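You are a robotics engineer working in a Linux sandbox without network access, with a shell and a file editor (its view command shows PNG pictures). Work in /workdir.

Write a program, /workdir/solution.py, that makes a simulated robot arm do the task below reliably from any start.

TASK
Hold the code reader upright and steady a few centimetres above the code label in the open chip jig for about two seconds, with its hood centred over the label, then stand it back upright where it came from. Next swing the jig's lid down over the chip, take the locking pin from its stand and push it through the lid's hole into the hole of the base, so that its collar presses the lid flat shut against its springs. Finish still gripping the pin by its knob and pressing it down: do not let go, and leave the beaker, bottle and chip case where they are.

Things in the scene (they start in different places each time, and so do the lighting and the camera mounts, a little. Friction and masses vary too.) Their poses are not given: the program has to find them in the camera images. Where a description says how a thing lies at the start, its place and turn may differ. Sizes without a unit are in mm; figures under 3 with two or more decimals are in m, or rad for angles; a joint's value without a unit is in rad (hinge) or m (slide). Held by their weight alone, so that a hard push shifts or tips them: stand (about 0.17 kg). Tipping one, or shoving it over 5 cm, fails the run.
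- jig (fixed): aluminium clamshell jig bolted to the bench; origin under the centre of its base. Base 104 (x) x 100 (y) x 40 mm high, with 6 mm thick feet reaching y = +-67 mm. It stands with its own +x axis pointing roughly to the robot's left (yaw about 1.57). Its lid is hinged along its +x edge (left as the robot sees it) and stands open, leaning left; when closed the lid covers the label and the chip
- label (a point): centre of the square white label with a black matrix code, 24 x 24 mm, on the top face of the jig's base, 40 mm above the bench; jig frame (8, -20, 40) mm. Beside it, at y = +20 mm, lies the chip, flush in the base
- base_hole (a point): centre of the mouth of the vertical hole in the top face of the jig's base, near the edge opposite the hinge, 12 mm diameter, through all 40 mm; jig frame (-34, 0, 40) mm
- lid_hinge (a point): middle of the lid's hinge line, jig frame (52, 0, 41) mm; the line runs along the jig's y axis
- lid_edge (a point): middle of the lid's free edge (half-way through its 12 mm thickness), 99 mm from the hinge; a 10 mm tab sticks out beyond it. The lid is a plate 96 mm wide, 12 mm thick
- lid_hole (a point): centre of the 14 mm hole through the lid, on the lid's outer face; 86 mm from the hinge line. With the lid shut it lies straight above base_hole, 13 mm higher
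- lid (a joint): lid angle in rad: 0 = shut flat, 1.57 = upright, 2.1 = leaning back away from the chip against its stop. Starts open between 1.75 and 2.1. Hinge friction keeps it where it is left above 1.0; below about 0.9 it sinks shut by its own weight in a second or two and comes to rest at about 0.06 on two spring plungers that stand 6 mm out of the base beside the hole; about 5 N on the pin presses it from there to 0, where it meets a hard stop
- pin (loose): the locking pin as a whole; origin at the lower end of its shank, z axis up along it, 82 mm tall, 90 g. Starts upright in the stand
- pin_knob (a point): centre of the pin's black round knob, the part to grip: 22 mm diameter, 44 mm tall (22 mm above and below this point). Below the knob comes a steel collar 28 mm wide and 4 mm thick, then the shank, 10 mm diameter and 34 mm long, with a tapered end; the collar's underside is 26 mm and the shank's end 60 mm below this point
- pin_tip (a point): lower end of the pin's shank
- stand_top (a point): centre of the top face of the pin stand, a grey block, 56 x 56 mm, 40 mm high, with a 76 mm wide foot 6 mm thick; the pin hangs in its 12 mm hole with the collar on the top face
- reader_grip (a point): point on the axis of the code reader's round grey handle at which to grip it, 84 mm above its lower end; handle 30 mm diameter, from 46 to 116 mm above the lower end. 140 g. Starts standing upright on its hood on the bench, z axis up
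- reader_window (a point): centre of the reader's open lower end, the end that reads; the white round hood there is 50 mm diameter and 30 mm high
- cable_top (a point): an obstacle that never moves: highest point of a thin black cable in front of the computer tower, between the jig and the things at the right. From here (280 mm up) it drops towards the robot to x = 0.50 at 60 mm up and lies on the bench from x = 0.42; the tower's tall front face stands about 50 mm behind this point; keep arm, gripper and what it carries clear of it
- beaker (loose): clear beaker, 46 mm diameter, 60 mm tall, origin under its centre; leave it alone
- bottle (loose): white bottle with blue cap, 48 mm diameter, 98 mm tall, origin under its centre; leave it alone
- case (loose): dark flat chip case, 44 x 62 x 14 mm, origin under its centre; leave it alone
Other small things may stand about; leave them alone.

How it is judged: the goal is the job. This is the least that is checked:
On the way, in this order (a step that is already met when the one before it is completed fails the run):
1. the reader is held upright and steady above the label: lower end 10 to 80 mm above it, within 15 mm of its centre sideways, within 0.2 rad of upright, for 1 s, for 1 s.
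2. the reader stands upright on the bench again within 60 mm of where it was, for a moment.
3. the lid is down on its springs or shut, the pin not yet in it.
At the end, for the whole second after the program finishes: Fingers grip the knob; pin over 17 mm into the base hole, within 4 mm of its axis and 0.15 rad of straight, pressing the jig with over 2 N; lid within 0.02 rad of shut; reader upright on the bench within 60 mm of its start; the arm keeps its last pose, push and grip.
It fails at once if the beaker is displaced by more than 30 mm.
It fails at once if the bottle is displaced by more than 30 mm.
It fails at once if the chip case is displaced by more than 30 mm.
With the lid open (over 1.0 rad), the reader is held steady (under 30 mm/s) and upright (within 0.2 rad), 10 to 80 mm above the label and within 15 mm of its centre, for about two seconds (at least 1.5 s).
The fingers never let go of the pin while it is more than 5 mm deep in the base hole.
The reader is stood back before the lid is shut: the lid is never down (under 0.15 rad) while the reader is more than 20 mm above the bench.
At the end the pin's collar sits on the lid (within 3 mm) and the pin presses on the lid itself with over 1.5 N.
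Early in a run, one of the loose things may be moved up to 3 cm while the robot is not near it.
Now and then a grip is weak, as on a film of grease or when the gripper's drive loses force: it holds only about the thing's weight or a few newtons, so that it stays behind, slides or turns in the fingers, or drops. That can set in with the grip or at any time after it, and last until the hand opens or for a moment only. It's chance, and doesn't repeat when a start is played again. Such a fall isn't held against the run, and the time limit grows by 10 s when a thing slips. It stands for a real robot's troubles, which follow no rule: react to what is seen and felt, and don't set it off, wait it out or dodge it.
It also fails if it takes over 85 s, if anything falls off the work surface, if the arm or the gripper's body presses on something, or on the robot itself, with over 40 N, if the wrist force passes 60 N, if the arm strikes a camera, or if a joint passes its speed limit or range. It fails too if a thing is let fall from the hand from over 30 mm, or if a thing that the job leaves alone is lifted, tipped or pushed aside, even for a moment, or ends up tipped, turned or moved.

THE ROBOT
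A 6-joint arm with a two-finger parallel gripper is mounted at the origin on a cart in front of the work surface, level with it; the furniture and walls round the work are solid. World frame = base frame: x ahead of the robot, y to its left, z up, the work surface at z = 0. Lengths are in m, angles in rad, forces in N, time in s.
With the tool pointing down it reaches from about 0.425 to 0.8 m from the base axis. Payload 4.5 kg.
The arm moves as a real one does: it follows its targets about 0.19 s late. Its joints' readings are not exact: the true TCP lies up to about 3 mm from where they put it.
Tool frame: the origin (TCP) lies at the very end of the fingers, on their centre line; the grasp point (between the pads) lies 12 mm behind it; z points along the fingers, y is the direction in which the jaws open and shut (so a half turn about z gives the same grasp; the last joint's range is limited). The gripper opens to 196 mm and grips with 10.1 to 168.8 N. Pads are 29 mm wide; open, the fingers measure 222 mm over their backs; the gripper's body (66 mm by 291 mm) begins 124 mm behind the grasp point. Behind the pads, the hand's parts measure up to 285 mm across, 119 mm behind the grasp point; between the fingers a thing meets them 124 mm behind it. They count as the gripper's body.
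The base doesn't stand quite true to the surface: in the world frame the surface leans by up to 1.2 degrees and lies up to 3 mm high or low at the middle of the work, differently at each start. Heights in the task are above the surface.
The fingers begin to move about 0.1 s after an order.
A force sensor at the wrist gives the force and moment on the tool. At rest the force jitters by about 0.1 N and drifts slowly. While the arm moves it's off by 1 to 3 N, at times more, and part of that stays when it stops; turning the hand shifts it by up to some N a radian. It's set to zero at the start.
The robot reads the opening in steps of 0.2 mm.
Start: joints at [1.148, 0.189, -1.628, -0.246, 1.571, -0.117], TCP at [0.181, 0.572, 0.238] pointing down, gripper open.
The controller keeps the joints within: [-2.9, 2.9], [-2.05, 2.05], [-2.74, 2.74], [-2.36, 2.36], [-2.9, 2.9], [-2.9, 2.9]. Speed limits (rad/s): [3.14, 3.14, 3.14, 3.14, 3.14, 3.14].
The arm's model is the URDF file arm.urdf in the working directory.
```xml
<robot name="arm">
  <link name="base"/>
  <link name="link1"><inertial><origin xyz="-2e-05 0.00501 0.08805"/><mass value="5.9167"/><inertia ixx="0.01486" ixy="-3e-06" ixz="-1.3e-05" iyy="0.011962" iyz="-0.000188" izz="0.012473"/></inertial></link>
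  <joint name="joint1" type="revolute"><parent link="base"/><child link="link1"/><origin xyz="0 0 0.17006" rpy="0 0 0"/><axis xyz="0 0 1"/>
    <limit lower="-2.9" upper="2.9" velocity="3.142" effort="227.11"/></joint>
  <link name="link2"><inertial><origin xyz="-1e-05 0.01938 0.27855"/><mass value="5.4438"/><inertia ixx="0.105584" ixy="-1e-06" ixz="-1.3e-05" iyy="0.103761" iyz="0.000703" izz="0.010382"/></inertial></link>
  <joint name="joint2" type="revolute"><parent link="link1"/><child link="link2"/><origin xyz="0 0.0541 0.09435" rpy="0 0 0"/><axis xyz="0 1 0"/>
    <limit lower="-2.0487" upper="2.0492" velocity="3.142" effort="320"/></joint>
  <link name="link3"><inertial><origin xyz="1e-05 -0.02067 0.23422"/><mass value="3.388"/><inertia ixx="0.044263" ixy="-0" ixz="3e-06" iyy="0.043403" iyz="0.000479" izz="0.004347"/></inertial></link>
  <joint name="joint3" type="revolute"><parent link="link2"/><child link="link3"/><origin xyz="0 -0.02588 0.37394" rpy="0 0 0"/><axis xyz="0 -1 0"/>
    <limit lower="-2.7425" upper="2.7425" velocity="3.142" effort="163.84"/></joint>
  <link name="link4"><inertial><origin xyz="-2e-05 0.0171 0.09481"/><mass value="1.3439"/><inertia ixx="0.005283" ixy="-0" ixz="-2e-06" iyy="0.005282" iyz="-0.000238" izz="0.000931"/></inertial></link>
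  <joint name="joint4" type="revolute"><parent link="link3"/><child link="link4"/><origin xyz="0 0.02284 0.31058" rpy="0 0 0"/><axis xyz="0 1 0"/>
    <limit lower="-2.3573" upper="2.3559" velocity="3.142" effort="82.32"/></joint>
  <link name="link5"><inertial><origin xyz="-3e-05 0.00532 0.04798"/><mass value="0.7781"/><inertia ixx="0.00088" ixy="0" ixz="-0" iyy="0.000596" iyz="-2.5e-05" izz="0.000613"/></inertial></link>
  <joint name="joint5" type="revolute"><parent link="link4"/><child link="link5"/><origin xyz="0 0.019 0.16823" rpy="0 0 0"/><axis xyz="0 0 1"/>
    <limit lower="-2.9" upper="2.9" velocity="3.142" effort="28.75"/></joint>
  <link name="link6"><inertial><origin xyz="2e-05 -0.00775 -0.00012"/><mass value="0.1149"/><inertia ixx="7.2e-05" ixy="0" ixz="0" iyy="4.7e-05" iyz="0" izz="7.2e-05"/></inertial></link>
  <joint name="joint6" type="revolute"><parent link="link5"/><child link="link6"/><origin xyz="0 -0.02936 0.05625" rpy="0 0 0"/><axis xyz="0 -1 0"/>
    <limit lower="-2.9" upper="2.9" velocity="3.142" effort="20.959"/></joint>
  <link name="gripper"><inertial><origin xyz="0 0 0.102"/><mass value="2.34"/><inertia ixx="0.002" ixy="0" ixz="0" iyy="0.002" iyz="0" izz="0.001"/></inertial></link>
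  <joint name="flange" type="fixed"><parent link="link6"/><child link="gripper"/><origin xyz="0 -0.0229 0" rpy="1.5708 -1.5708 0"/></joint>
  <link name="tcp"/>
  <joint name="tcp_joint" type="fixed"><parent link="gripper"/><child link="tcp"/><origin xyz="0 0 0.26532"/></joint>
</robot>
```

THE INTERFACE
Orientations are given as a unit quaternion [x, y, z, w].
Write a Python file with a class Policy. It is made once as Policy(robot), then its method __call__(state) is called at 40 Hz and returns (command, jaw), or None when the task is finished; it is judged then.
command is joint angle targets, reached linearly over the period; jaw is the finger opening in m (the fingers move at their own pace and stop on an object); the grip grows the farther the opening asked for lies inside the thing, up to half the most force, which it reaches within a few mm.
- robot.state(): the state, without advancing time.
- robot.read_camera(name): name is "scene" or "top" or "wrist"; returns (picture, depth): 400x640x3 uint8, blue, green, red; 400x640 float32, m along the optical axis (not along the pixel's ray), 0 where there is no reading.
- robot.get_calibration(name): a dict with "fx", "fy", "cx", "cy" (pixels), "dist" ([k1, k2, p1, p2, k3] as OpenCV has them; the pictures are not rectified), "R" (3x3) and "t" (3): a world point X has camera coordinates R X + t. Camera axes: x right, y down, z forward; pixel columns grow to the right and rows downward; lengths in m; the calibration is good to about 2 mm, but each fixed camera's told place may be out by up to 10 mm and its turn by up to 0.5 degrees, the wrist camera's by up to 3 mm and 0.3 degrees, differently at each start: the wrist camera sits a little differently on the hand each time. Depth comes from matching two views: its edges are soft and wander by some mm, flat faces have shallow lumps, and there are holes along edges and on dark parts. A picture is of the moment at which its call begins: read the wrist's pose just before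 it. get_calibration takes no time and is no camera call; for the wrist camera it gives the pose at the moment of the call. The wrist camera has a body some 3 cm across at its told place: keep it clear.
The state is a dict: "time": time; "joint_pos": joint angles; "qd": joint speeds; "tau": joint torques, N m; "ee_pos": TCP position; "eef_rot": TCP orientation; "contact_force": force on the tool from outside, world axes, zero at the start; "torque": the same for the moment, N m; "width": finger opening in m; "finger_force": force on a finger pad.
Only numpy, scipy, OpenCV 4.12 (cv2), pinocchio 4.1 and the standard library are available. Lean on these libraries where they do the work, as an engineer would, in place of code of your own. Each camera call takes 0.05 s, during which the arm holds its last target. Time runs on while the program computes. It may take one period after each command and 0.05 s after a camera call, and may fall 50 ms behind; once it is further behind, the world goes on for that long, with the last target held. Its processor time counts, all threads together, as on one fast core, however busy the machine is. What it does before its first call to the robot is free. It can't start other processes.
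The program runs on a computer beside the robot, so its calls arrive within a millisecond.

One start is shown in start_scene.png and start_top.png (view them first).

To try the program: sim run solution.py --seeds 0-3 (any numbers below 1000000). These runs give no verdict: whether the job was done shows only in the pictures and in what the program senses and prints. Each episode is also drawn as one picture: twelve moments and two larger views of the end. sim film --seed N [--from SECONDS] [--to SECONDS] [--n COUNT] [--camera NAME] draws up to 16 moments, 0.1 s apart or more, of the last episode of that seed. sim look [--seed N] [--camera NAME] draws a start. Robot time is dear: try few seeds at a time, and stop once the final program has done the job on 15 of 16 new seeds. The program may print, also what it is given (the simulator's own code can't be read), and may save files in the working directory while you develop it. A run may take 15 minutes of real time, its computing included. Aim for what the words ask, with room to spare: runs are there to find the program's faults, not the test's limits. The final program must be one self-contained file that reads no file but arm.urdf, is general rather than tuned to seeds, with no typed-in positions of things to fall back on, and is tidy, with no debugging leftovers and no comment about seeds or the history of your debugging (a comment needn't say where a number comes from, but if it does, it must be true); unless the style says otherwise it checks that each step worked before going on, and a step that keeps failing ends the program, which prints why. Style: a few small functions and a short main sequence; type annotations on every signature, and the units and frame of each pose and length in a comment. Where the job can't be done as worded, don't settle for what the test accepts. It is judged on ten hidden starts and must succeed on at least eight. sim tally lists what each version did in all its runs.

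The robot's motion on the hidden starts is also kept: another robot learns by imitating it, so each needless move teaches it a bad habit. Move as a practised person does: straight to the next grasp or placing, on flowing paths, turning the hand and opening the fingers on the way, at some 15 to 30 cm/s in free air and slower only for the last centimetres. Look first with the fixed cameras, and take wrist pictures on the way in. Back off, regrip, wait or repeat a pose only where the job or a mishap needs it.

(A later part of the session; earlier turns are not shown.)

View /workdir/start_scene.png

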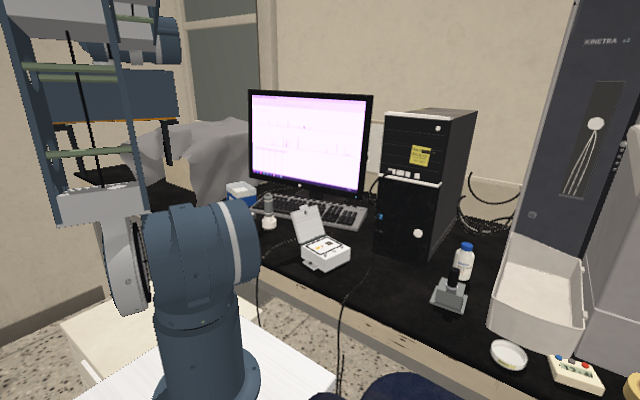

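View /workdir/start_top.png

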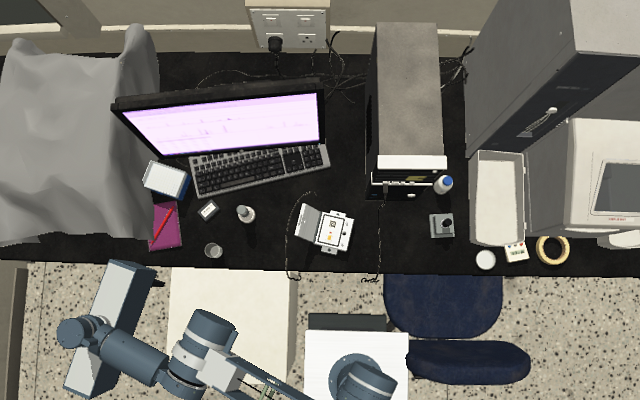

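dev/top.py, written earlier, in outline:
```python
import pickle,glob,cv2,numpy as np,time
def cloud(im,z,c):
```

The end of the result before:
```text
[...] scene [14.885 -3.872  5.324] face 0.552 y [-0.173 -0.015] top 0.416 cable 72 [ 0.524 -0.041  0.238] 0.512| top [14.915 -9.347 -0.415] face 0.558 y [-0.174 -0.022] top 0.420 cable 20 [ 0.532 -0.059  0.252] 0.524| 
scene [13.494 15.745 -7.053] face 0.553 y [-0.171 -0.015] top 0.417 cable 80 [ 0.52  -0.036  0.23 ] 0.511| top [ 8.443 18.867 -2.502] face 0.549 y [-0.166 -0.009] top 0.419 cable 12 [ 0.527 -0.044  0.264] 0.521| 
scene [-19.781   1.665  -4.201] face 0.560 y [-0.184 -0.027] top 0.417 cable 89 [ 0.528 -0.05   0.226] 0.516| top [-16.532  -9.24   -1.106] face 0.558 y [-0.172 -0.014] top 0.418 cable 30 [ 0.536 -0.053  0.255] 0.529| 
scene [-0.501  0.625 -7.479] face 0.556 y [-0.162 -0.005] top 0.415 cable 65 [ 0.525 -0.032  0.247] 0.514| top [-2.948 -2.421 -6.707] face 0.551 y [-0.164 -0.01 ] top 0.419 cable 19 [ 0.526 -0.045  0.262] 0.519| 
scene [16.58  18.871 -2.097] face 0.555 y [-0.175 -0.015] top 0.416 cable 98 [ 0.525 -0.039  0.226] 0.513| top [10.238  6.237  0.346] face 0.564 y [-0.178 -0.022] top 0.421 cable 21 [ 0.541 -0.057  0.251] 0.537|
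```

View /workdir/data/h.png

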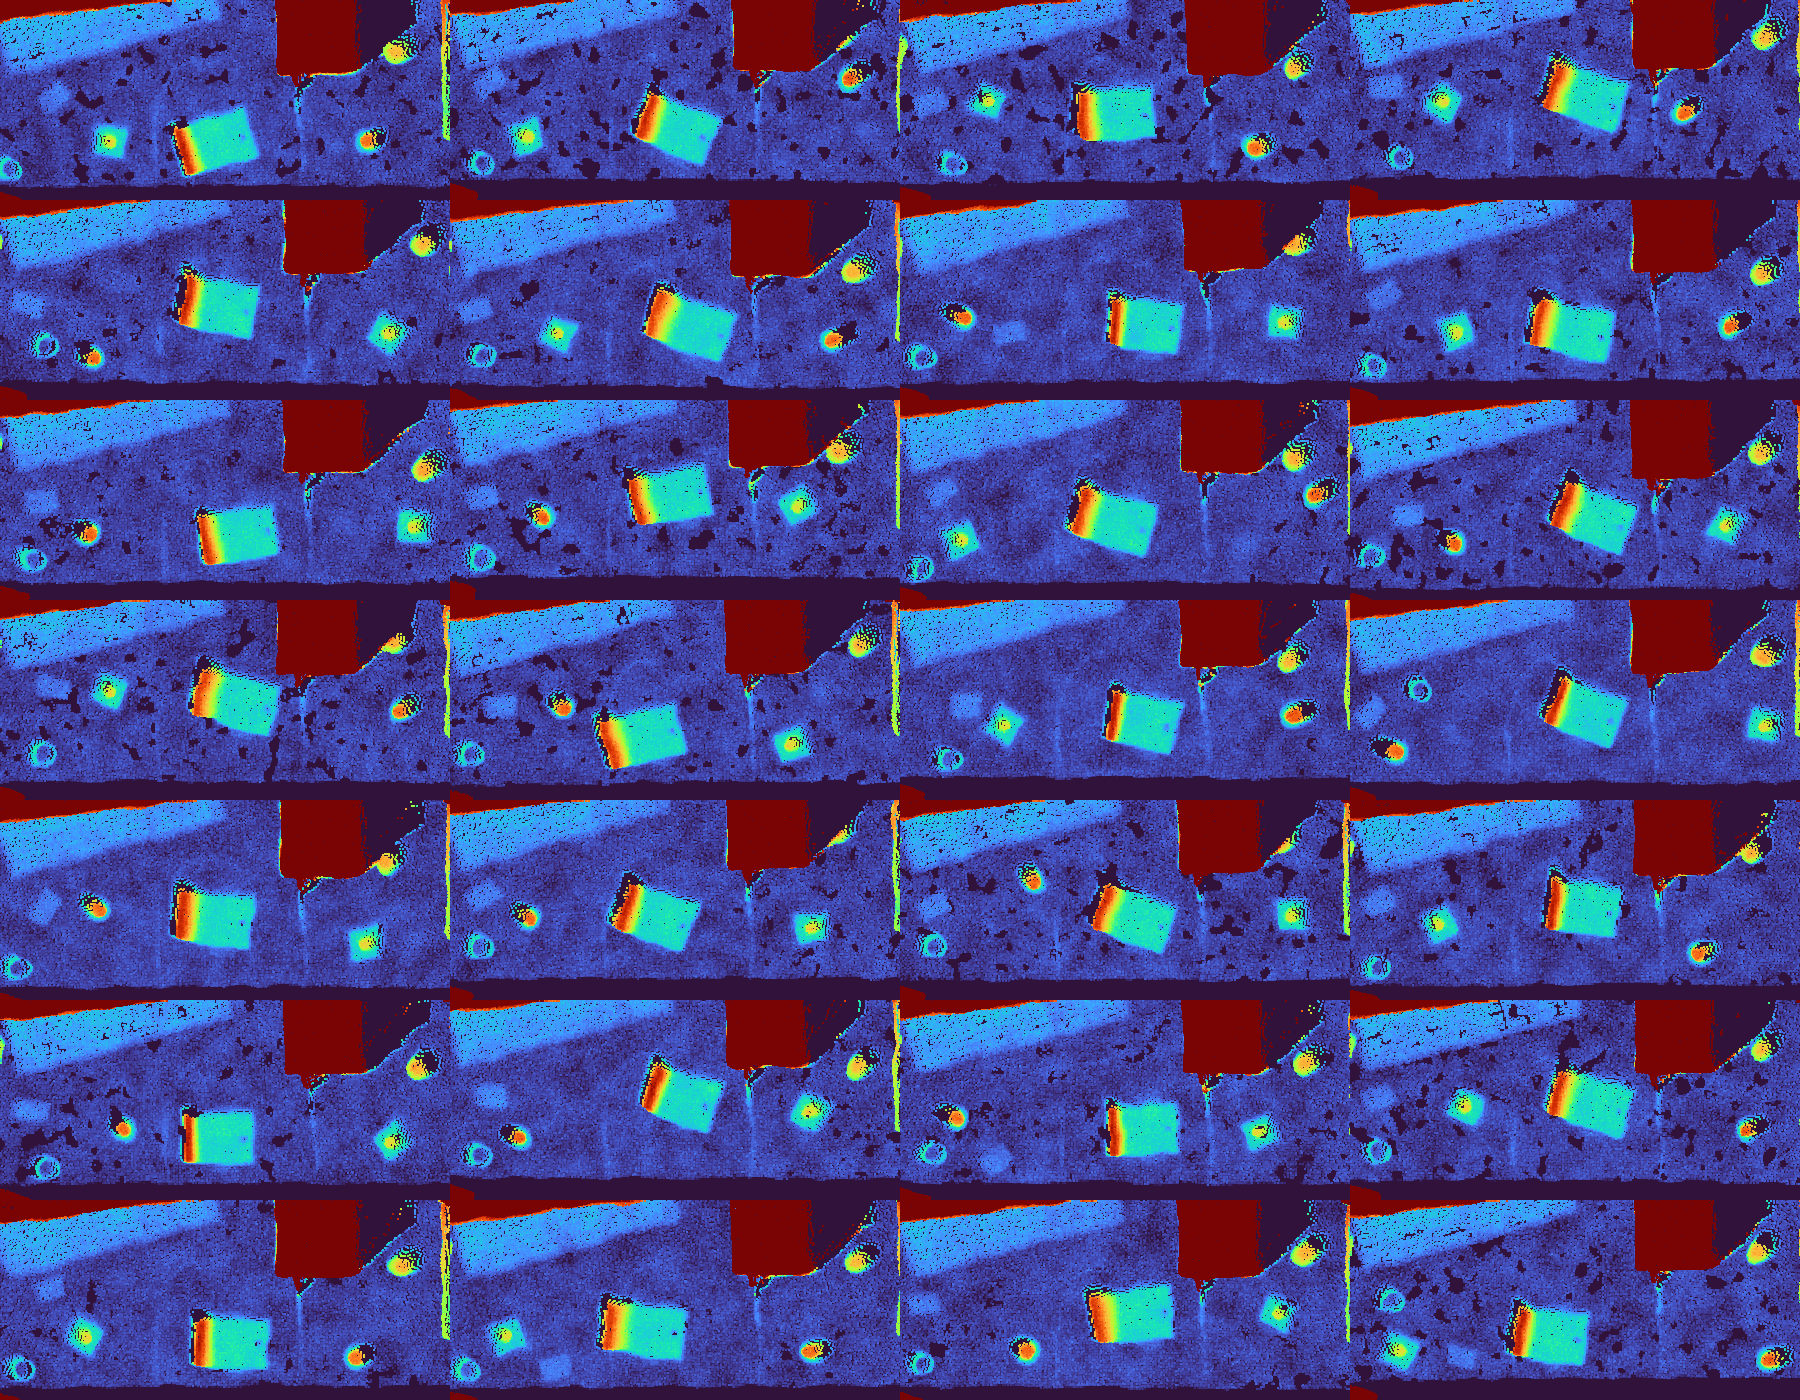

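```bash
cd /workdir; cat > dev/an.py <<'E'
import sys;sys.path.insert(0,'dev')
from top import *
from scipy import ndimage as ni
CELL=.0025;X0,Y0=.1,-.5;SH=(280,520)
def hmap(P):
    ij=np.floor((P[:,:2]-(X0,Y0))/CELL).astype(int);m=((ij>=0)&(ij<SH)).all(1)
    H=np.zeros(SH,'f4');np.maximum.at(H,tuple(ij[m].T),P[m,2]);return H
for f in fs:
    d=pickle.load(open(f,'rb'))
    P,C=cloud(*d['top'][0],d['top'][1]);w=plane(P);P[:,2]-=np.c_[P[:,0]-.45,P[:,1]-.1,np.ones(len(P))]@w
    m=(P[:,0]>.34)&(P[:,2]>.025);P=P[m];C=C[m]
    H=hmap(P)
    m=(P[:,0]<.62)&(P[:,1]>-.32)&(P[:,1]<.53)&(P[:,2]<.17);Q=P[m];C=C[m].astype(int)
    M=cv2.morphologyEx((hmap(Q)>0).astype('u1'),cv2.MORPH_CLOSE,np.ones((3,3)));M=cv2.morphologyEx(M,cv2.MORPH_OPEN,np.ones((5,5)))
    L,n=ni.label(M);l=L[tuple(np.floor((Q[:,:2]-(X0,Y0))/CELL).astype(int).T)]
    print(f)
    for k in range(1,n+1):
        q=Q[l==k];c=C[l==k]
        if len(q)>40: print('  ',len(q),int((L==k).sum()*6.25),q[:,:2].mean(0),np.percentile(q[:,2],[25,50,90,98]),'blue %.2f'%np.mean(c[:,0]-c[:,2]>50), np.array(cv2.minAreaRect(q[:,:2].astype('f4'))[1]))
E
python3 dev/an.py | head -150
```

```text
data/start_1799224918589.pkl
   1584 14531 [0.414 0.122] [0.038 0.042 0.115 0.133] blue 0.00 [0.106 0.155]
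   324 3081 [0.417 0.327] [0.035 0.04  0.074 0.087] blue 0.00 [0.059 0.056]
   191 1418 [ 0.417 -0.179] [0.039 0.068 0.112 0.115] blue 0.00 [0.04 0.04]
   217 1775 [ 0.592 -0.237] [0.064 0.075 0.095 0.098] blue 0.29 [0.042 0.053]
data/start_1799224918622.pkl
   1581 14225 [0.443 0.101] [0.037 0.041 0.114 0.13 ] blue 0.00 [0.16  0.102]
   338 3193 [0.425 0.394] [0.035 0.041 0.077 0.086] blue 0.00 [0.063 0.057]
   232 1662 [ 0.539 -0.244] [0.041 0.067 0.116 0.121] blue 0.00 [0.043 0.047]
data/start_1799224933616.pkl
   217 1687 [ 0.403 -0.154] [0.042 0.071 0.112 0.116] blue 0.00 [0.042 0.046]
   1585 14906 [0.47  0.123] [0.038 0.042 0.113 0.128] blue 0.00 [0.154 0.107]
   273 2462 [0.495 0.371] [0.035 0.04  0.074 0.086] blue 0.00 [0.057 0.056]
   180 1350 [ 0.56  -0.233] [0.055 0.072 0.097 0.099] blue 0.37 [0.042 0.037]
data/start_1799224933677.pkl
   1596 15118 [0.507 0.083] [0.038 0.041 0.11  0.126] blue 0.00 [0.161 0.105]
   176 1250 [ 0.471 -0.112] [0.042 0.074 0.114 0.118] blue 0.00 [0.041 0.034]
   332 3237 [0.493 0.362] [0.036 0.04  0.074 0.085] blue 0.00 [0.062 0.061]
   93 537 [ 0.611 -0.275] [0.054 0.071 0.091 0.097] blue 0.17 [0.017 0.032]
data/start_1799224934259.pkl
   145 956 [0.383 0.358] [0.041 0.075 0.115 0.118] blue 0.00 [0.029 0.036]
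   326 3431 [ 0.431 -0.221] [0.036 0.041 0.077 0.087] blue 0.00 [0.064 0.062]
   1584 14887 [0.486 0.116] [0.038 0.042 0.114 0.131] blue 0.00 [0.149 0.109]
   183 1243 [ 0.604 -0.289] [0.057 0.073 0.095 0.099] blue 0.25 [0.047 0.029]
data/start_1799224934440.pkl
   1763 15906 [0.448 0.075] [0.037 0.041 0.109 0.123] blue 0.00 [0.172 0.104]
   199 1393 [ 0.419 -0.208] [0.042 0.074 0.111 0.117] blue 0.00 [0.041 0.038]
   296 2743 [0.431 0.332] [0.035 0.04  0.07  0.086] blue 0.00 [0.056 0.055]
   256 2368 [ 0.555 -0.254] [0.053 0.072 0.097 0.1  ] blue 0.29 [0.045 0.059]
data/start_1799224938336.pkl
   1401 13487 [0.45  0.063] [0.036 0.04  0.112 0.133] blue 0.00 [0.146 0.102]
   315 3150 [ 0.455 -0.213] [0.037 0.042 0.075 0.086] blue 0.00 [0.061 0.055]
   183 1237 [0.461 0.418] [0.04  0.068 0.114 0.118] blue 0.00 [0.037 0.039]
   151 1162 [ 0.603 -0.238] [0.061 0.08  0.101 0.117] blue 0.32 [0.047 0.029]
data/start_1799224938587.pkl
   1690 15081 [0.44 0.11] [0.039 0.043 0.11  0.127] blue 0.00 [0.166 0.108]
   344 3143 [0.436 0.335] [0.036 0.04  0.074 0.084] blue 0.00 [0.061 0.058]
   200 1343 [ 0.446 -0.204] [0.039 0.064 0.114 0.119] blue 0.00 [0.046 0.035]
   213 1631 [ 0.549 -0.267] [0.057 0.072 0.097 0.101] blue 0.30 [0.04  0.046]
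data/start_1799224939039.pkl
   1558 15168 [0.428 0.078] [0.038 0.041 0.113 0.129] blue 0.00 [0.105 0.157]
   48 450 [0.387 0.503] [0.034 0.039 0.046 0.047] blue 0.00 [0.017 0.028]
   169 1112 [0.429 0.367] [0.041 0.079 0.115 0.118] blue 0.00 [0.03  0.045]
   359 3643 [ 0.446 -0.272] [0.036 0.041 0.073 0.087] blue 0.00 [0.063 0.061]
   221 1568 [ 0.557 -0.291] [0.058 0.077 0.099 0.103] blue 0.31 [0.042 0.041]
data/start_1799224939345.pkl
   186 1493 [0.463 0.361] [0.04  0.068 0.115 0.12 ] blue 0.00 [0.041 0.04 ]
   1518 14787 [0.507 0.113] [0.038 0.041 0.112 0.129] blue 0.00 [0.103 0.155]
   335 3300 [ 0.488 -0.141] [0.034 0.039 0.072 0.083] blue 0.00 [0.059 0.063]
   242 1912 [ 0.592 -0.222] [0.065 0.081 0.099 0.108] blue 0.31 [0.045 0.049]
data/start_1799224941815.pkl
   335 3306 [0.418 0.426] [0.034 0.038 0.072 0.085] blue 0.00 [0.06 0.06]
   1676 15725 [0.458 0.126] [0.038 0.042 0.11  0.127] blue 0.00 [0.163 0.108]
   217 1681 [ 0.507 -0.274] [0.04  0.071 0.113 0.119] blue 0.00 [0.045 0.045]
   225 2081 [ 0.58  -0.233] [0.057 0.073 0.097 0.101] blue 0.31 [0.048 0.049]
data/start_1799224941909.pkl
   173 1268 [0.411 0.337] [0.043 0.076 0.115 0.119] blue 0.00 [0.043 0.033]
   1616 14718 [0.464 0.067] [0.038 0.042 0.116 0.132] blue 0.00 [0.153 0.105]
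   301 2881 [ 0.447 -0.198] [0.037 0.042 0.075 0.089] blue 0.00 [0.058 0.057]
   240 1875 [ 0.59  -0.265] [0.056 0.074 0.094 0.098] blue 0.27 [0.051 0.044]
   51 793 [0.605 0.474] [0.026 0.028 0.031 0.033] blue 0.00 [0.032 0.026]
   53 743 [0.608 0.513] [0.026 0.028 0.032 0.036] blue 0.00 [0.025 0.03 ]
data/start_1799225071224.pkl
   1682 16368 [0.497 0.083] [0.037 0.041 0.108 0.123] blue 0.00 [0.175 0.11 ]
   155 1050 [ 0.475 -0.244] [0.043 0.076 0.112 0.117] blue 0.00 [0.028 0.039]
   260 2631 [0.514 0.328] [0.036 0.041 0.072 0.086] blue 0.00 [0.055 0.057]
   132 931 [ 0.606 -0.235] [0.061 0.075 0.099 0.11 ] blue 0.30 [0.023 0.044]
data/start_1799225071328.pkl
   1693 15350 [0.424 0.17 ] [0.038 0.042 0.113 0.126] blue 0.00 [0.108 0.162]
   350 3237 [ 0.41 -0.13] [0.036 0.041 0.079 0.088] blue 0.00 [0.06  0.061]
   153 1068 [0.48  0.321] [0.044 0.084 0.115 0.118] blue 0.00 [0.036 0.031]
   184 1081 [ 0.602 -0.263] [0.053 0.071 0.095 0.099] blue 0.30 [0.029 0.042]
data/start_1799225071505.pkl
   1457 13287 [0.457 0.067] [0.037 0.04  0.115 0.135] blue 0.00 [0.138 0.104]
   301 2950 [0.448 0.34 ] [0.034 0.039 0.07  0.084] blue 0.00 [0.057 0.059]
   239 1675 [ 0.467 -0.231] [0.042 0.073 0.117 0.121] blue 0.00 [0.044 0.041]
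   209 1631 [ 0.576 -0.223] [0.058 0.073 0.095 0.1  ] blue 0.36 [0.045 0.045]
data/start_1799225071599.pkl
   215 1400 [0.395 0.452] [0.04  0.069 0.113 0.118] blue 0.00 [0.038 0.04 ]
   1529 13506 [0.475 0.083] [0.036 0.04  0.112 0.132] blue 0.00 [0.145 0.104]
   319 2856 [ 0.448 -0.272] [0.038 0.042 0.075 0.088] blue 0.00 [0.056 0.057]
   238 1650 [ 0.584 -0.27 ] [0.06  0.079 0.1   0.103] blue 0.27 [0.046 0.044]
data/start_1799225075617.pkl
   339 3225 [ 0.412 -0.176] [0.035 0.04  0.079 0.088] blue 0.00 [0.062 0.059]
   1676 14993 [0.461 0.125] [0.038 0.042 0.118 0.132] blue 0.00 [0.155 0.108]
   178 1331 [0.477 0.352] [0.041 0.075 0.112 0.116] blue 0.00 [0.032 0.046]
   172 1168 [ 0.568 -0.217] [0.061 0.078 0.1   0.105] blue 0.33 [0.041 0.034]
data/start_1799225076042.pkl
   1565 14281 [0.466 0.142] [0.038 0.041 0.116 0.132] blue 0.00 [0.155 0.105]
   305 3012 [ 0.444 -0.167] [0.036 0.042 0.077 0.091] blue 0.00 [0.059 0.054]
   169 1312 [0.463 0.387] [0.041 0.07  0.113 0.117] blue 0.00 [0.04  0.036]
data/start_1799225076320.pkl
   1534 14268 [0.463 0.086] [0.04  0.043 0.112 0.129] blue 0.00 [0.152 0.101]
   292 2850 [ 0.468 -0.228] [0.037 0.041 0.077 0.085] blue 0.00 [0.054 0.055]
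   181 1406 [0.533 0.281] [0.04  0.069 0.113 0.117] blue 0.00 [0.045 0.039]
   70 512 [ 0.604 -0.217] [0.056 0.076 0.104 0.141] blue 0.37 [0.019 0.03 ]
data/start_1799225076327.pkl
   154 1050 [ 0.39  -0.141] [0.041 0.078 0.114 0.117] blue 0.00 [0.035 0.034]
   289 2956 [0.449 0.367] [0.035 0.039 0.074 0.086] blue 0.00 [0.059 0.057]
   1425 13825 [0.483 0.087] [0.038 0.041 0.117 0.135] blue 0.00 [0.148 0.104]
   157 1200 [ 0.591 -0.247] [0.065 0.08  0.099 0.108] blue 0.32 [0.04  0.032]
data/start_1799225079944.pkl
   1426 13562 [0.423 0.115] [0.037 0.04  0.112 0.134] blue 0.00 [0.142 0.104]
   295 2912 [ 0.417 -0.229] [0.035 0.041 0.077 0.087] blue 0.00 [0.059 0.058]
   155 1200 [0.438 0.298] [0.039 0.062 0.114 0.117] blue 0.00 [0.035 0.039]
   201 1287 [ 0.558 -0.279] [0.058 0.075 0.099 0.103] blue 0.27 [0.038 0.04 ]
data/start_1799225080488.pkl
   163 1262 [0.423 0.407] [0.038 0.067 0.116 0.119] blue 0.00 [0.038 0.037]
   1461 14012 [0.505 0.091] [0.036 0.04  0.119 0.137] blue 0.00 [0.155 0.108]
   359 3637 [ 0.475 -0.166] [0.037 0.042 0.077 0.089] blue 0.00 [0.063 0.066]
   212 1587 [ 0.562 -0.258] [0.055 0.073 0.093 0.098] blue 0.32 [0.048 0.039]
data/start_1799225081413.pkl
   1390 13387 [0.44  0.067] [0.038 0.041 0.117 0.135] blue 0.00 [0.101 0.141]
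   282 2850 [ 0.434 -0.165] [0.035 0.039 0.076 0.088] blue 0.00 [0.053 0.06 ]
   166 1112 [0.461 0.432] [0.043 0.073 0.111 0.116] blue 0.00 [0.036 0.032]
   228 1850 [ 0.569 -0.255] [0.057 0.074 0.096 0.1  ] blue 0.32 [0.045 0.049]
data/start_1799225081442.pkl
   161 1056 [ 0.437 -0.236] [0.039 0.058 0.115 0.12 ] blue 0.00 [0.042 0.027]
   1614 15743 [0.494 0.073] [0.038 0.042 0.11  0.13 ] blue 0.00 [0.168 0.105]
   326 3275 [0.484 0.316] [0.037 0.041 0.075 0.089] blue 0.00 [0.065 0.058]
   174 1262 [ 0.596 -0.267] [0.054 0.072 0.094 0.098] blue 0.37 [0.042 0.034]
data/start_1799225085253.pkl
   177 1231 [ 0.384 -0.155] [0.04  0.071 0.111 0.113] blue 0.00 [0.03  0.044]
   1542 14081 [0.413 0.093] [0.039 0.042 0.117 0.133] blue 0.00 [0.15  0.106]
   319 3037 [0.427 0.377] [0.036 0.041 0.077 0.088] blue 0.00 [0.061 0.058]
   243 1893 [ 0.567 -0.247] [0.054 0.072 0.096 0.101] blue 0.29 [0.049 0.049]
data/start_1799225085501.pkl
   189 1543 [ 0.396 -0.168] [0.04  0.076 0.113 0.116] blue 0.00 [0.04  0.044]
   1685 15643 [0.439 0.165] [0.038 0.042 0.11  0.125] blue 0.00 [0.162 0.106]
   310 3050 [0.427 0.432] [0.034 0.037 0.071 0.085] blue 0.00 [0.057 0.059]
   193 1406 [ 0.574 -0.256] [0.056 0.074 0.095 0.098] blue 0.32 [0.041 0.037]
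data/start_1799225085770.pkl
   195 1493 [0.395 0.291] [0.041 0.074 0.115 0.117] blue 0.00 [0.038 0.044]
   1666 15818 [0.469 0.088] [0.038 0.042 0.113 0.127] blue 0.00 [0.107 0.164]
   273 2531 [ 0.471 -0.199] [0.035 0.04  0.072 0.083] blue 0.00 [0.056 0.057]
   238 1875 [ 0.589 -0.253] [0.061 0.076 0.096 0.1  ] blue 0.30 [0.05  0.046]
data/start_1799225086241.pkl
   211 1531 [ 0.379 -0.281] [0.041 0.071 0.114 0.12 ] blue 0.00 [0.043 0.039]
   320 3131 [0.397 0.447] [0.036 0.04  0.073 0.085] blue 0.00 [0.062 0.06 ]
   1527 14268 [0.428 0.153] [0.038 0.042 0.117 0.135] blue 0.00 [0.149 0.105]
   55 375 [ 0.563 -0.079] [0.066 0.093 0.152 0.167] blue 0.00 [0.012 0.03 ]
   190 1312 [ 0.591 -0.259] [0.057 0.077 0.097 0.102] blue 0.37 [0.037 0.041]
```

```bash
cd /workdir; cat > dev/ex1.py <<'E'
import sys;sys.path.insert(0,'/workdir/dev')
import numpy as np, pinocchio as pin, pickle, cv2, time
from scipy import ndimage as ni
from scipy.spatial.transform import Rotation as Ro
def cloud(im,z,c):
    v,u=np.nonzero(z>0)
    K=np.array([[c['fx'],0,c['cx']],[0,c['fy'],c['cy']],[0,0,1]])
    n=cv2.undistortPoints(np.c_[u,v].astype('f4')[:,None],K,c['dist'])[:,0]
    P=np.c_[n,np.ones(len(n))]*z[v,u][:,None]
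    return (P-c['t'])@c['R'],im[v,u]
class Policy:
    def __init__(s,r):
        s.r=r;s.m=pin.buildModelFromUrdf('arm.urdf');s.d=s.m.createData();s.f=s.m.getFrameId('tcp')
        s.st=r.state();s.q=s.st['joint_pos'].copy();s.p=np.r_[s.st['ee_pos'],s.q[0]-s.q[5]];s.jaw=.08;s.g=s.run();s.log=[];s.tr=[]
    def ik(s,p):
        T=pin.SE3(Ro.from_euler('ZX',[p[3],np.pi]).as_matrix(),p[:3].copy())
        for _ in range(3):
            J=pin.computeFrameJacobian(s.m,s.d,s.q,s.f);pin.framesForwardKinematics(s.m,s.d,s.q)
            s.q=s.q+np.linalg.solve(J,pin.log6(s.d.oMf[s.f].actInv(T)).vector)
    def go(s,p,T,shots=()):
        a=s.p.copy();n=int(T*40)
        for i in range(1,n+1):
            u=i/n;u=u**3*(10-15*u+6*u*u);s.p=a+(np.array(p)-a)*u;s.ik(s.p);yield
            if i in shots:s.shot()
    def shot(s):
        st=s.r.state();c=s.r.get_calibration('wrist');s.log.append((st,c,s.r.read_camera('wrist')))
    def wait(s,T):
        for i in range(int(T*40)):yield
    def run(s):
        # seed 0: stand (0.417,0.327) jig (0.42,0.10) reader (0.417,-0.179)
        yield from s.go([.417,.327,.2,0],1.8,(50,));yield from s.wait(.5);s.shot()
        yield from s.go([.417,.327,.11,0],.8);yield from s.wait(.5);s.shot()
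        yield from s.go([.417,.327,.22,0],.8)
        yield from s.go([.42,.1,.22,-.8],1.3,(26,));yield from s.wait(.5);s.shot()
        yield from s.go([.42,.07,.17,1.8],2);yield from s.wait(.5);s.shot()
        yield from s.go([.38,.05,.22,0],1.5)
        yield from s.go([.38,-.179,.22,-1.5],1.5)
        yield from s.go([.417,-.179,.2,-2.9],1.3);yield from s.wait(.5);s.shot()
        yield from s.go([.417,-.179,.14,-2.9],.8);yield from s.wait(.5);s.shot()
        pickle.dump((s.log,s.tr),open('data/ex1.pkl','wb'))
    def __call__(s,st):
        s.st=st;s.tr.append((st,s.p.copy()))
        try: next(s.g)
        except StopIteration: return None
        return s.q,s.jaw
E
time sim run dev/ex1.py --seeds 0; ls pics .; python3 -c "
import pickle,cv2,numpy as np
L,tr=pickle.load(open('data/ex1.pkl','rb'))
I=[l[2][0][:270] for l in L]
cv2.imwrite('data/w.png',cv2.resize(np.vstack([np.hstack(I[i:i+2]) for i in range(0,8,2)]),None,fx=1.5,fy=1.5,interpolation=cv2.INTER_CUBIC))
"
```

View /workdir/data/w.png

```text
seed 0: ran (16.5 s)
  peaks (forces smoothed over 0.04 s; joint_speed as a share of its limit): {'wrist_N': 2.7, 'joint_speed': 0.78}
seed 0 drawn, picture: /workdir/pics/film_29_0.png
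1 run
.:
arm.urdf
data
dev
pics
start_scene.png
start_top.png

pics:
film_29_0.png

real	0m16.101s
user	0m0.021s
sys	0m0.013s
```

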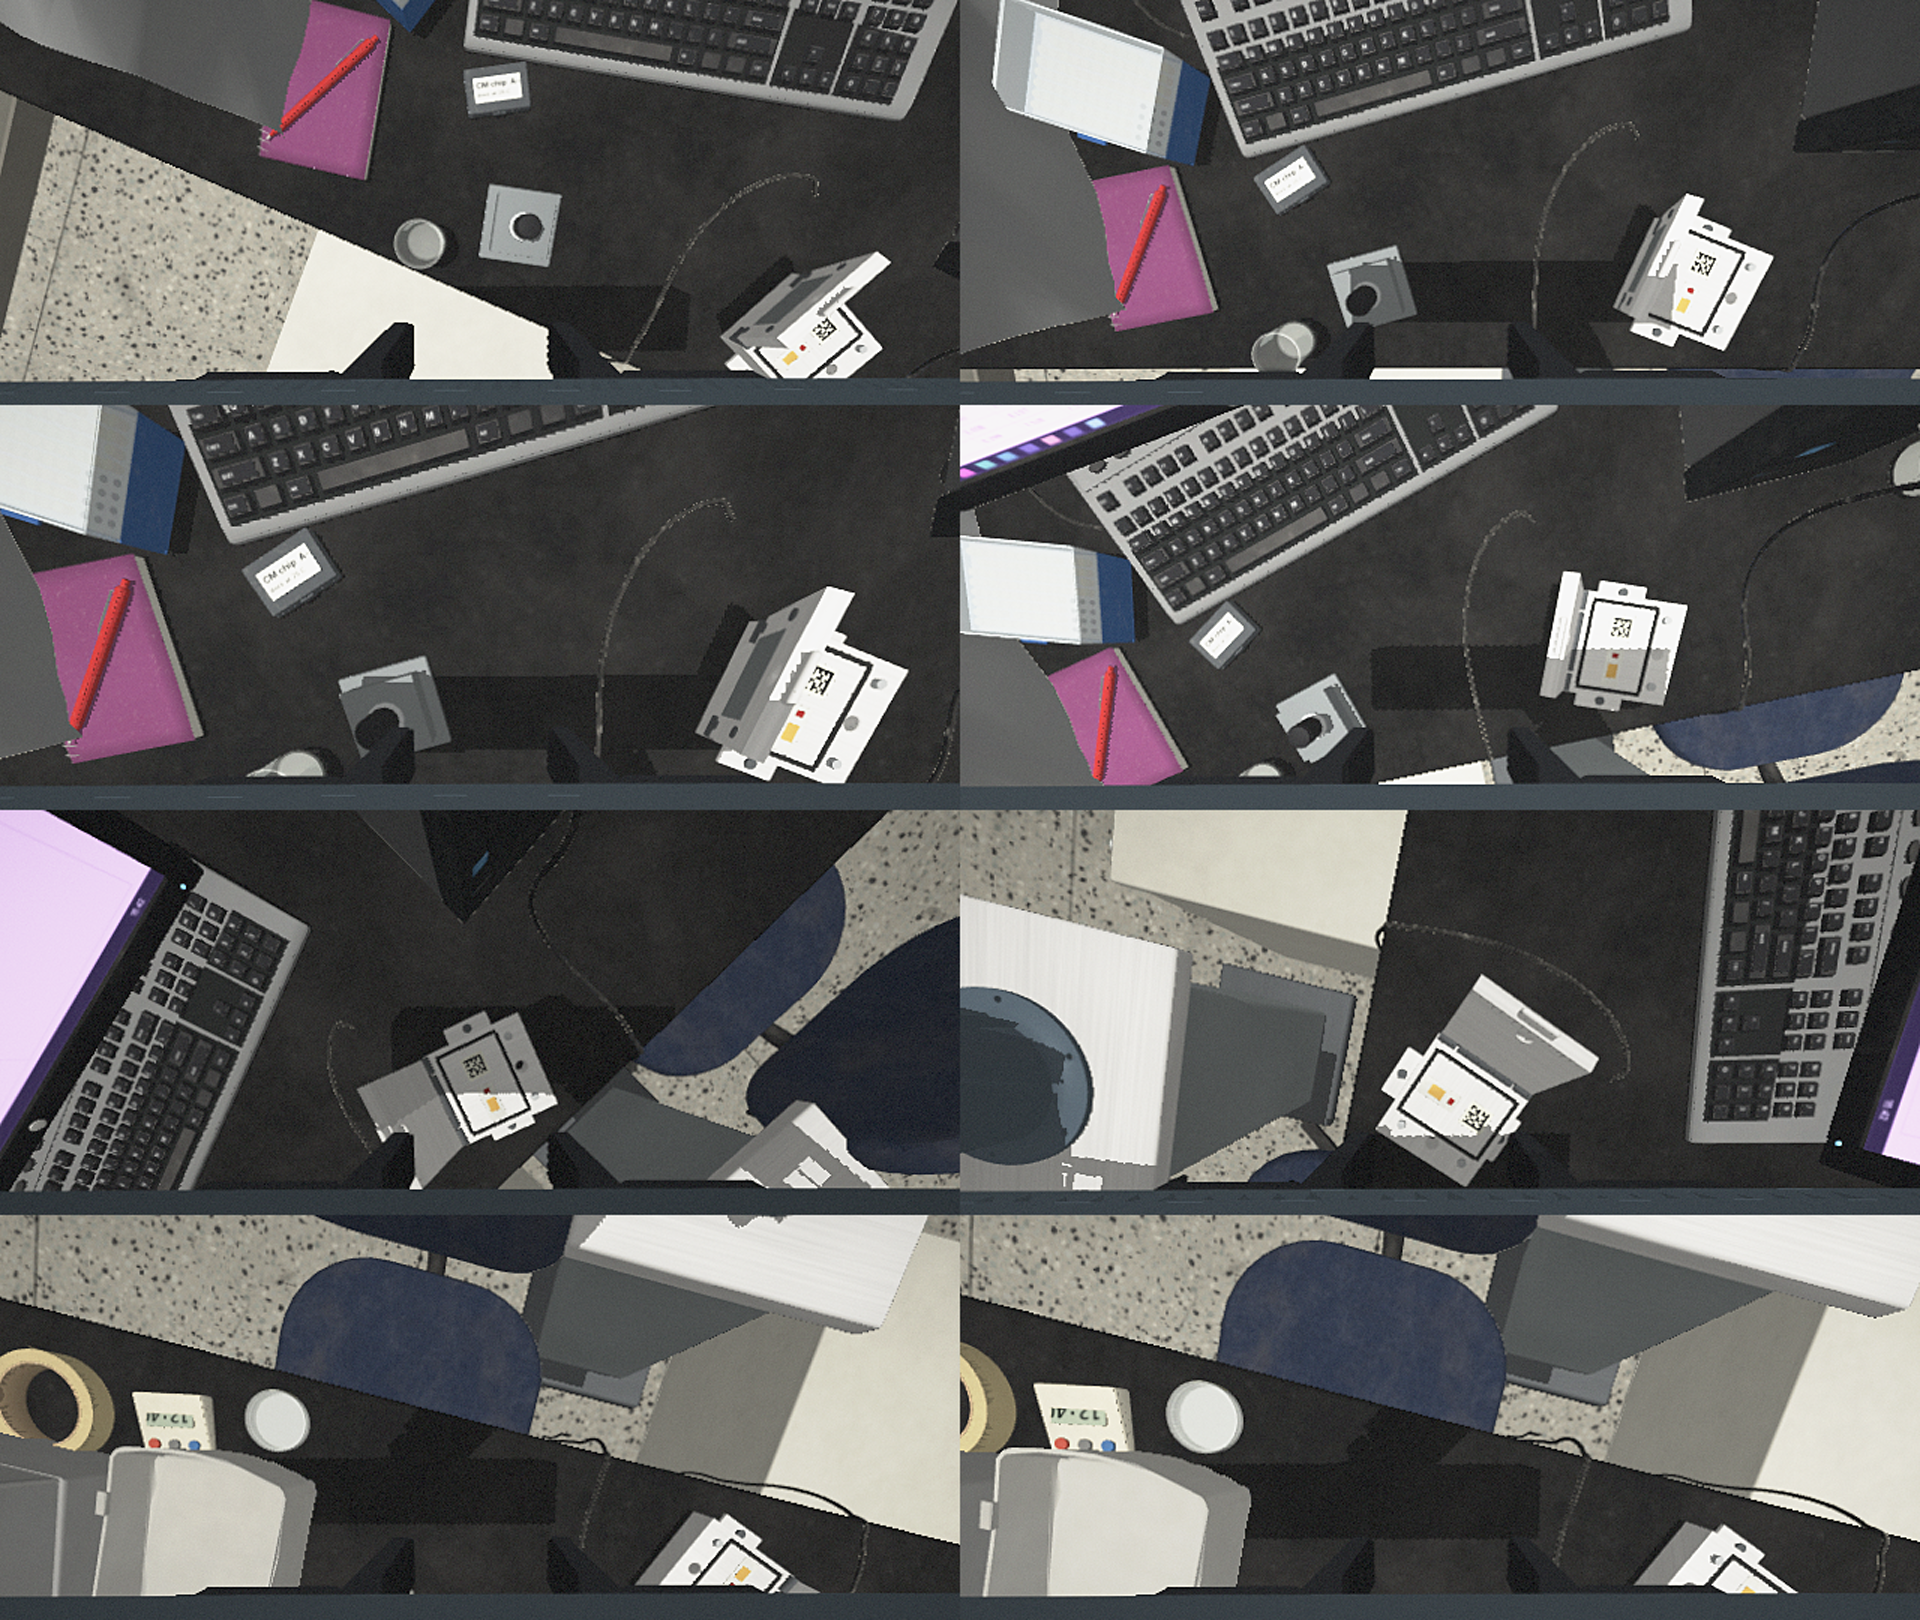

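View /workdir/pics/film_29_0.png

```bash
cd /workdir; cat > dev/v3.py <<'E'
import sys;sys.path.insert(0,'dev')
from top import *
L,tr=pickle.load(open('data/ex1.pkl','rb'))
def ortho(l,cx,cy,z0,half=.1,res=.0005):
    st,c,(im,z)=l
    n=int(2*half/res);g=(np.arange(n)-n/2+.5)*res
    X=np.stack([*np.meshgrid(cx-g,cy-g,indexing='ij'),np.full((n,n),z0)],-1).reshape(-1,3)
    K=np.array([[c['fx'],0,c['cx']],[0,c['fy'],c['cy']],[0,0,1]])
    uv=cv2.projectPoints(X,cv2.Rodrigues(c['R'])[0],c['t'],K,c['dist'])[0].reshape(n,n,2).astype('f4')
    P,_=cloud(im,np.maximum(z,1e-3),c);H=P[:,2].reshape(400,640).astype('f4');H[z==0]=-1
    return cv2.remap(im,uv,None,cv2.INTER_CUBIC),cv2.remap(H,uv,None,cv2.INTER_NEAREST)
o=[]
for k,cx,cy,z0 in[(1,.44,.08,.046),(3,.44,.08,.046),(4,.44,.08,.046),(5,.44,.08,.046),(1,.425,.394,.098)]:
    P,_=cloud(*L[k][2],L[k][1]);print(k,plane(P)*1000)
    a,H=ortho(L[k],cx,cy,z0);o.append(np.vstack([a,cv2.applyColorMap(np.clip((H-z0+.03)/.06*255,0,255).astype('u1'),cv2.COLORMAP_TURBO)]))
cv2.imwrite('data/w.png',np.hstack(o))
for st,p in tr[::12]: print('%.2f'%st['time'],(st['ee_pos']-p[:3])*1000,st['contact_force'],st['torque'],st['width'])
E
python3 dev/v3.py
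```

View /workdir/data/w.png

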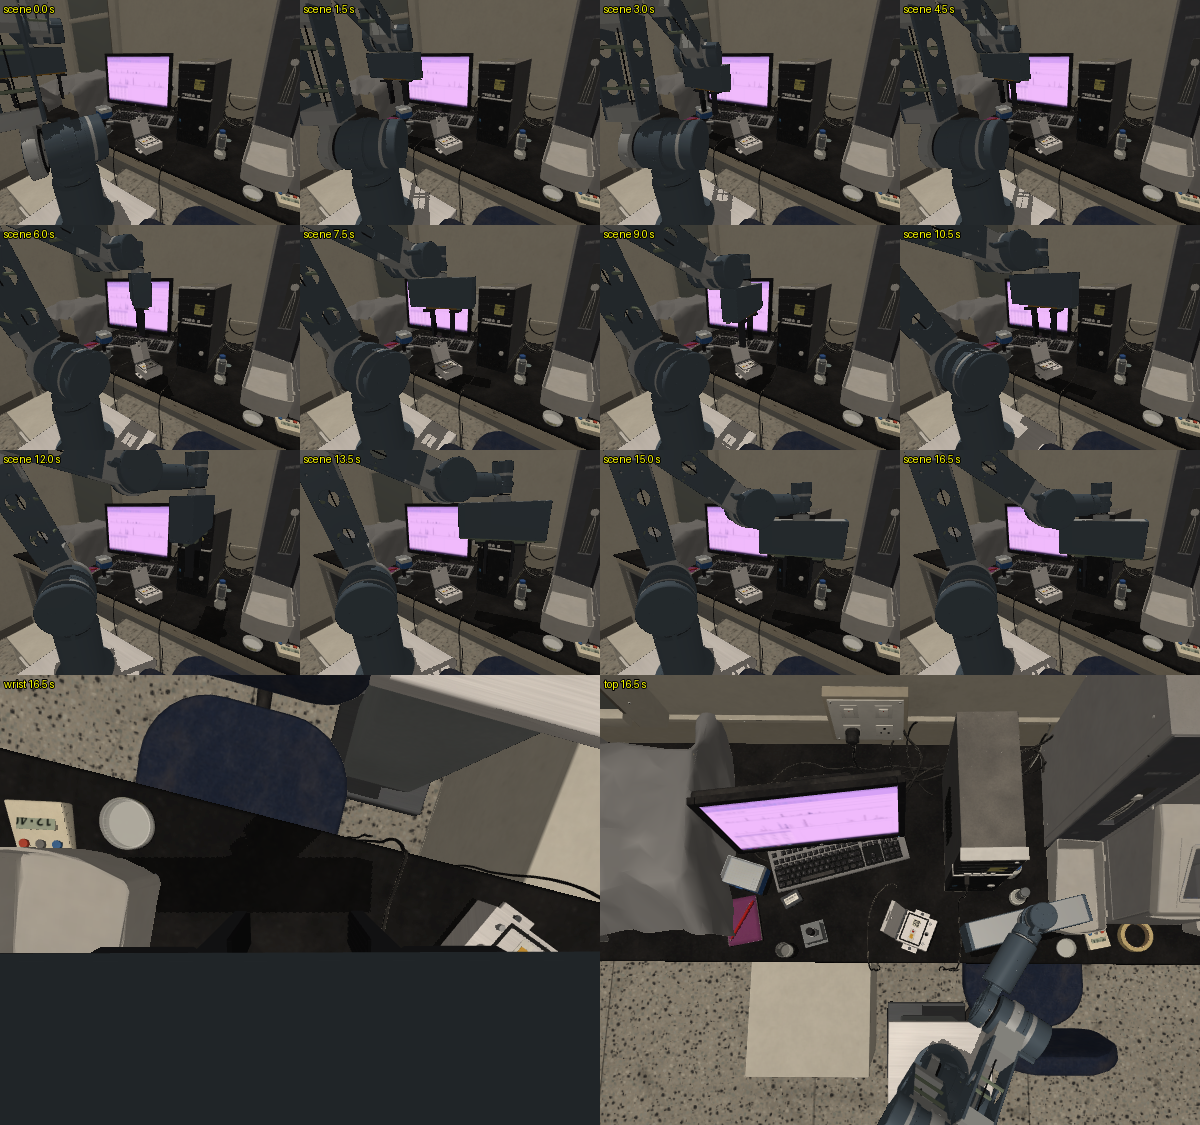

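```text
1 [-6.115 13.624  1.282]
3 [-5.045 14.16   1.494]
4 [-3.164 15.391  2.411]
5 [-7.428  7.86   2.32 ]
1 [-6.115 13.624  1.282]
0.00 [0. 0. 0.] [0. 0. 0.] [-0.    -0.001  0.   ] 0.19655899999999998
0.30 [-7.183  7.062  1.063] [-1.177  0.369  0.302] [0.052 0.083 0.025] 0.161656
0.60 [-26.417  27.493   4.248] [-1.703  0.767 -0.02 ] [0.103 0.107 0.005] 0.09519
0.90 [-40.337  42.947   6.753] [-0.446 -0.706 -0.515] [ 0.052  0.028 -0.006] 0.079993
1.20 [-38.196  41.128   6.416] [ 3.547  0.089 -0.926] [-0.08  -0.11  -0.032] 0.079993
1.55 [-19.929  21.21    4.258] [ 2.444 -1.617  0.239] [-0.125 -0.119 -0.025] 0.079993
1.85 [-3.564  3.732  1.118] [ 3.435 -2.943 -0.676] [-0.166 -0.144 -0.029] 0.079993
2.15 [-0.228  0.201  0.106] [ 2.185 -1.888 -0.979] [-0.086 -0.074 -0.034] 0.079993
2.50 [-0.035  0.032  1.436] [ 1.975 -2.052 -0.494] [-0.082 -0.048 -0.011] 0.079993
2.80 [ 0.476  0.297 29.499] [ 3.031 -2.474  0.376] [-0.093 -0.067 -0.025] 0.079993
3.10 [ 0.141  0.071 20.438] [ 3.053 -1.278 -0.932] [-0.082 -0.079 -0.032] 0.079993
3.40 [-0.033 -0.047  1.235] [ 1.887 -2.567 -0.209] [-0.08  -0.055 -0.016] 0.079993
3.70 [0.125 0.047 0.257] [ 1.769 -2.205 -0.183] [-0.078 -0.06  -0.028] 0.079993
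4.05 [ -0.91   -0.555 -25.434] [ 2.151 -2.299 -2.366] [-0.079 -0.064 -0.022] 0.079993
4.35 [  0.501   0.294 -38.423] [ 2.428 -3.367 -1.1  ] [-0.088 -0.079 -0.039] 0.079993
4.65 [ 0.461  1.185 -4.995] [ 2.442 -2.36   0.708] [-0.088 -0.056 -0.026] 0.079993
4.95 [-0.056 27.469 -0.029] [ 2.657 -0.521 -0.247] [ 0.103 -0.067 -0.021] 0.079993
5.30 [ 0.334 40.996  0.416] [ 3.387 -5.553 -0.944] [-0.29  -0.079 -0.053] 0.079993
5.60 [ 0.412 41.102  0.353] [ 1.648 -4.484  0.667] [-0.219 -0.065 -0.042] 0.079993
5.90 [0.186 8.192 0.219] [ 1.634 -7.284  0.681] [-0.32  -0.044 -0.051] 0.079993
6.20 [0.002 0.536 0.012] [ 1.748 -4.307 -0.23 ] [-0.161 -0.054 -0.05 ] 0.079993
6.55 [-0.019  0.182  0.05 ] [ 1.777 -4.376 -0.35 ] [-0.147 -0.05  -0.041] 0.079993
6.85 [-0.378  1.31   1.939] [ 2.365 -4.315  0.329] [-0.124 -0.047 -0.05 ] 0.079993
7.15 [-0.228  3.445  6.244] [ 2.562 -2.94   1.525] [-0.118 -0.053 -0.057] 0.079993
7.45 [-0.191  4.855  8.581] [ 1.768 -0.641 -0.06 ] [-0.08  -0.079 -0.025] 0.079993
7.75 [-0.196  4.689  8.234] [ 0.058 -0.135  0.452] [-0.019 -0.041  0.001] 0.079993
8.05 [-0.19   2.969  5.432] [-0.662  0.984 -1.173] [0.011 0.018 0.015] 0.079993
8.35 [-0.221  0.885  1.968] [-2.111 -1.002  0.51 ] [-0.019  0.048  0.013] 0.079993
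8.65 [-0.065  0.124  0.465] [-1.609 -0.485 -0.455] [ 0.009  0.056 -0.004] 0.079993
8.95 [-0.021  0.018  0.051] [-1.956  0.207 -0.071] [ 0.008  0.069 -0.001] 0.079993
9.30 [ 1.97   0.932 -2.837] [-1.352 -0.153 -0.458] [0.018 0.034 0.008] 0.079993
9.60 [ 6.024  3.291 -9.597] [ 0.908 -0.741  1.228] [0.01  0.018 0.022] 0.079993
9.90 [  8.159   4.26  -11.92 ] [-0.469  0.764 -0.858] [ 0.005 -0.03  -0.003] 0.079993
10.20 [ 5.349  2.801 -8.118] [ 1.122 -0.57  -0.846] [-0.069 -0.037 -0.025] 0.079993
10.50 [ 0.761  0.548 -2.425] [ 2.207 -2.319  0.685] [-0.072 -0.054 -0.04 ] 0.079993
10.80 [-0.064 10.715 -0.53 ] [ 1.488 -2.273  0.047] [ 0.026 -0.065 -0.017] 0.079993
11.10 [ 0.882 37.582  0.66 ] [ 2.29  -3.403 -0.841] [ 0.027 -0.063 -0.013] 0.079993
11.40 [ 0.504 49.109  0.206] [ 2.039 -5.231 -1.171] [-0.132 -0.054 -0.039] 0.079993
11.70 [ 0.267 32.258  0.332] [ 0.074 -7.523  0.594] [-0.285 -0.018 -0.062] 0.079993
12.00 [-0.428  6.001  0.238] [ 0.2   -7.332 -0.825] [-0.301  0.009 -0.067] 0.079993
12.30 [-2.7    0.229  1.463] [-0.735 -4.971 -0.376] [-0.166  0.033 -0.034] 0.079993
12.60 [-8.335 -0.51   4.41 ] [-0.77  -4.442  0.727] [-0.187  0.064 -0.026] 0.079993
12.90 [-8.757 -0.572  4.559] [-2.794 -5.036 -0.875] [-0.167  0.09  -0.055] 0.079993
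13.20 [-3.489 -0.55   1.643] [-3.255 -4.112  0.402] [-0.137  0.097 -0.057] 0.079993
13.50 [-0.51  -0.446  0.123] [-3.953 -3.417 -0.122] [-0.117  0.145 -0.04 ] 0.079993
13.80 [-0.131 -0.182  0.022] [-3.822 -3.879 -0.085] [-0.115  0.134 -0.029] 0.079993
14.15 [ 0.688 -0.449 13.793] [-3.733 -2.709  1.055] [-0.107  0.129 -0.039] 0.079993
14.45 [ 0.442 -0.284 20.295] [-3.539 -3.588 -0.803] [-0.116  0.121 -0.035] 0.079993
14.75 [-0.011  0.009  2.404] [-3.648 -3.967 -0.768] [-0.121  0.126 -0.039] 0.079993
15.05 [ 0.11 -0.08  0.28] [-3.307 -3.967  0.124] [-0.12   0.131 -0.03 ] 0.079993
```

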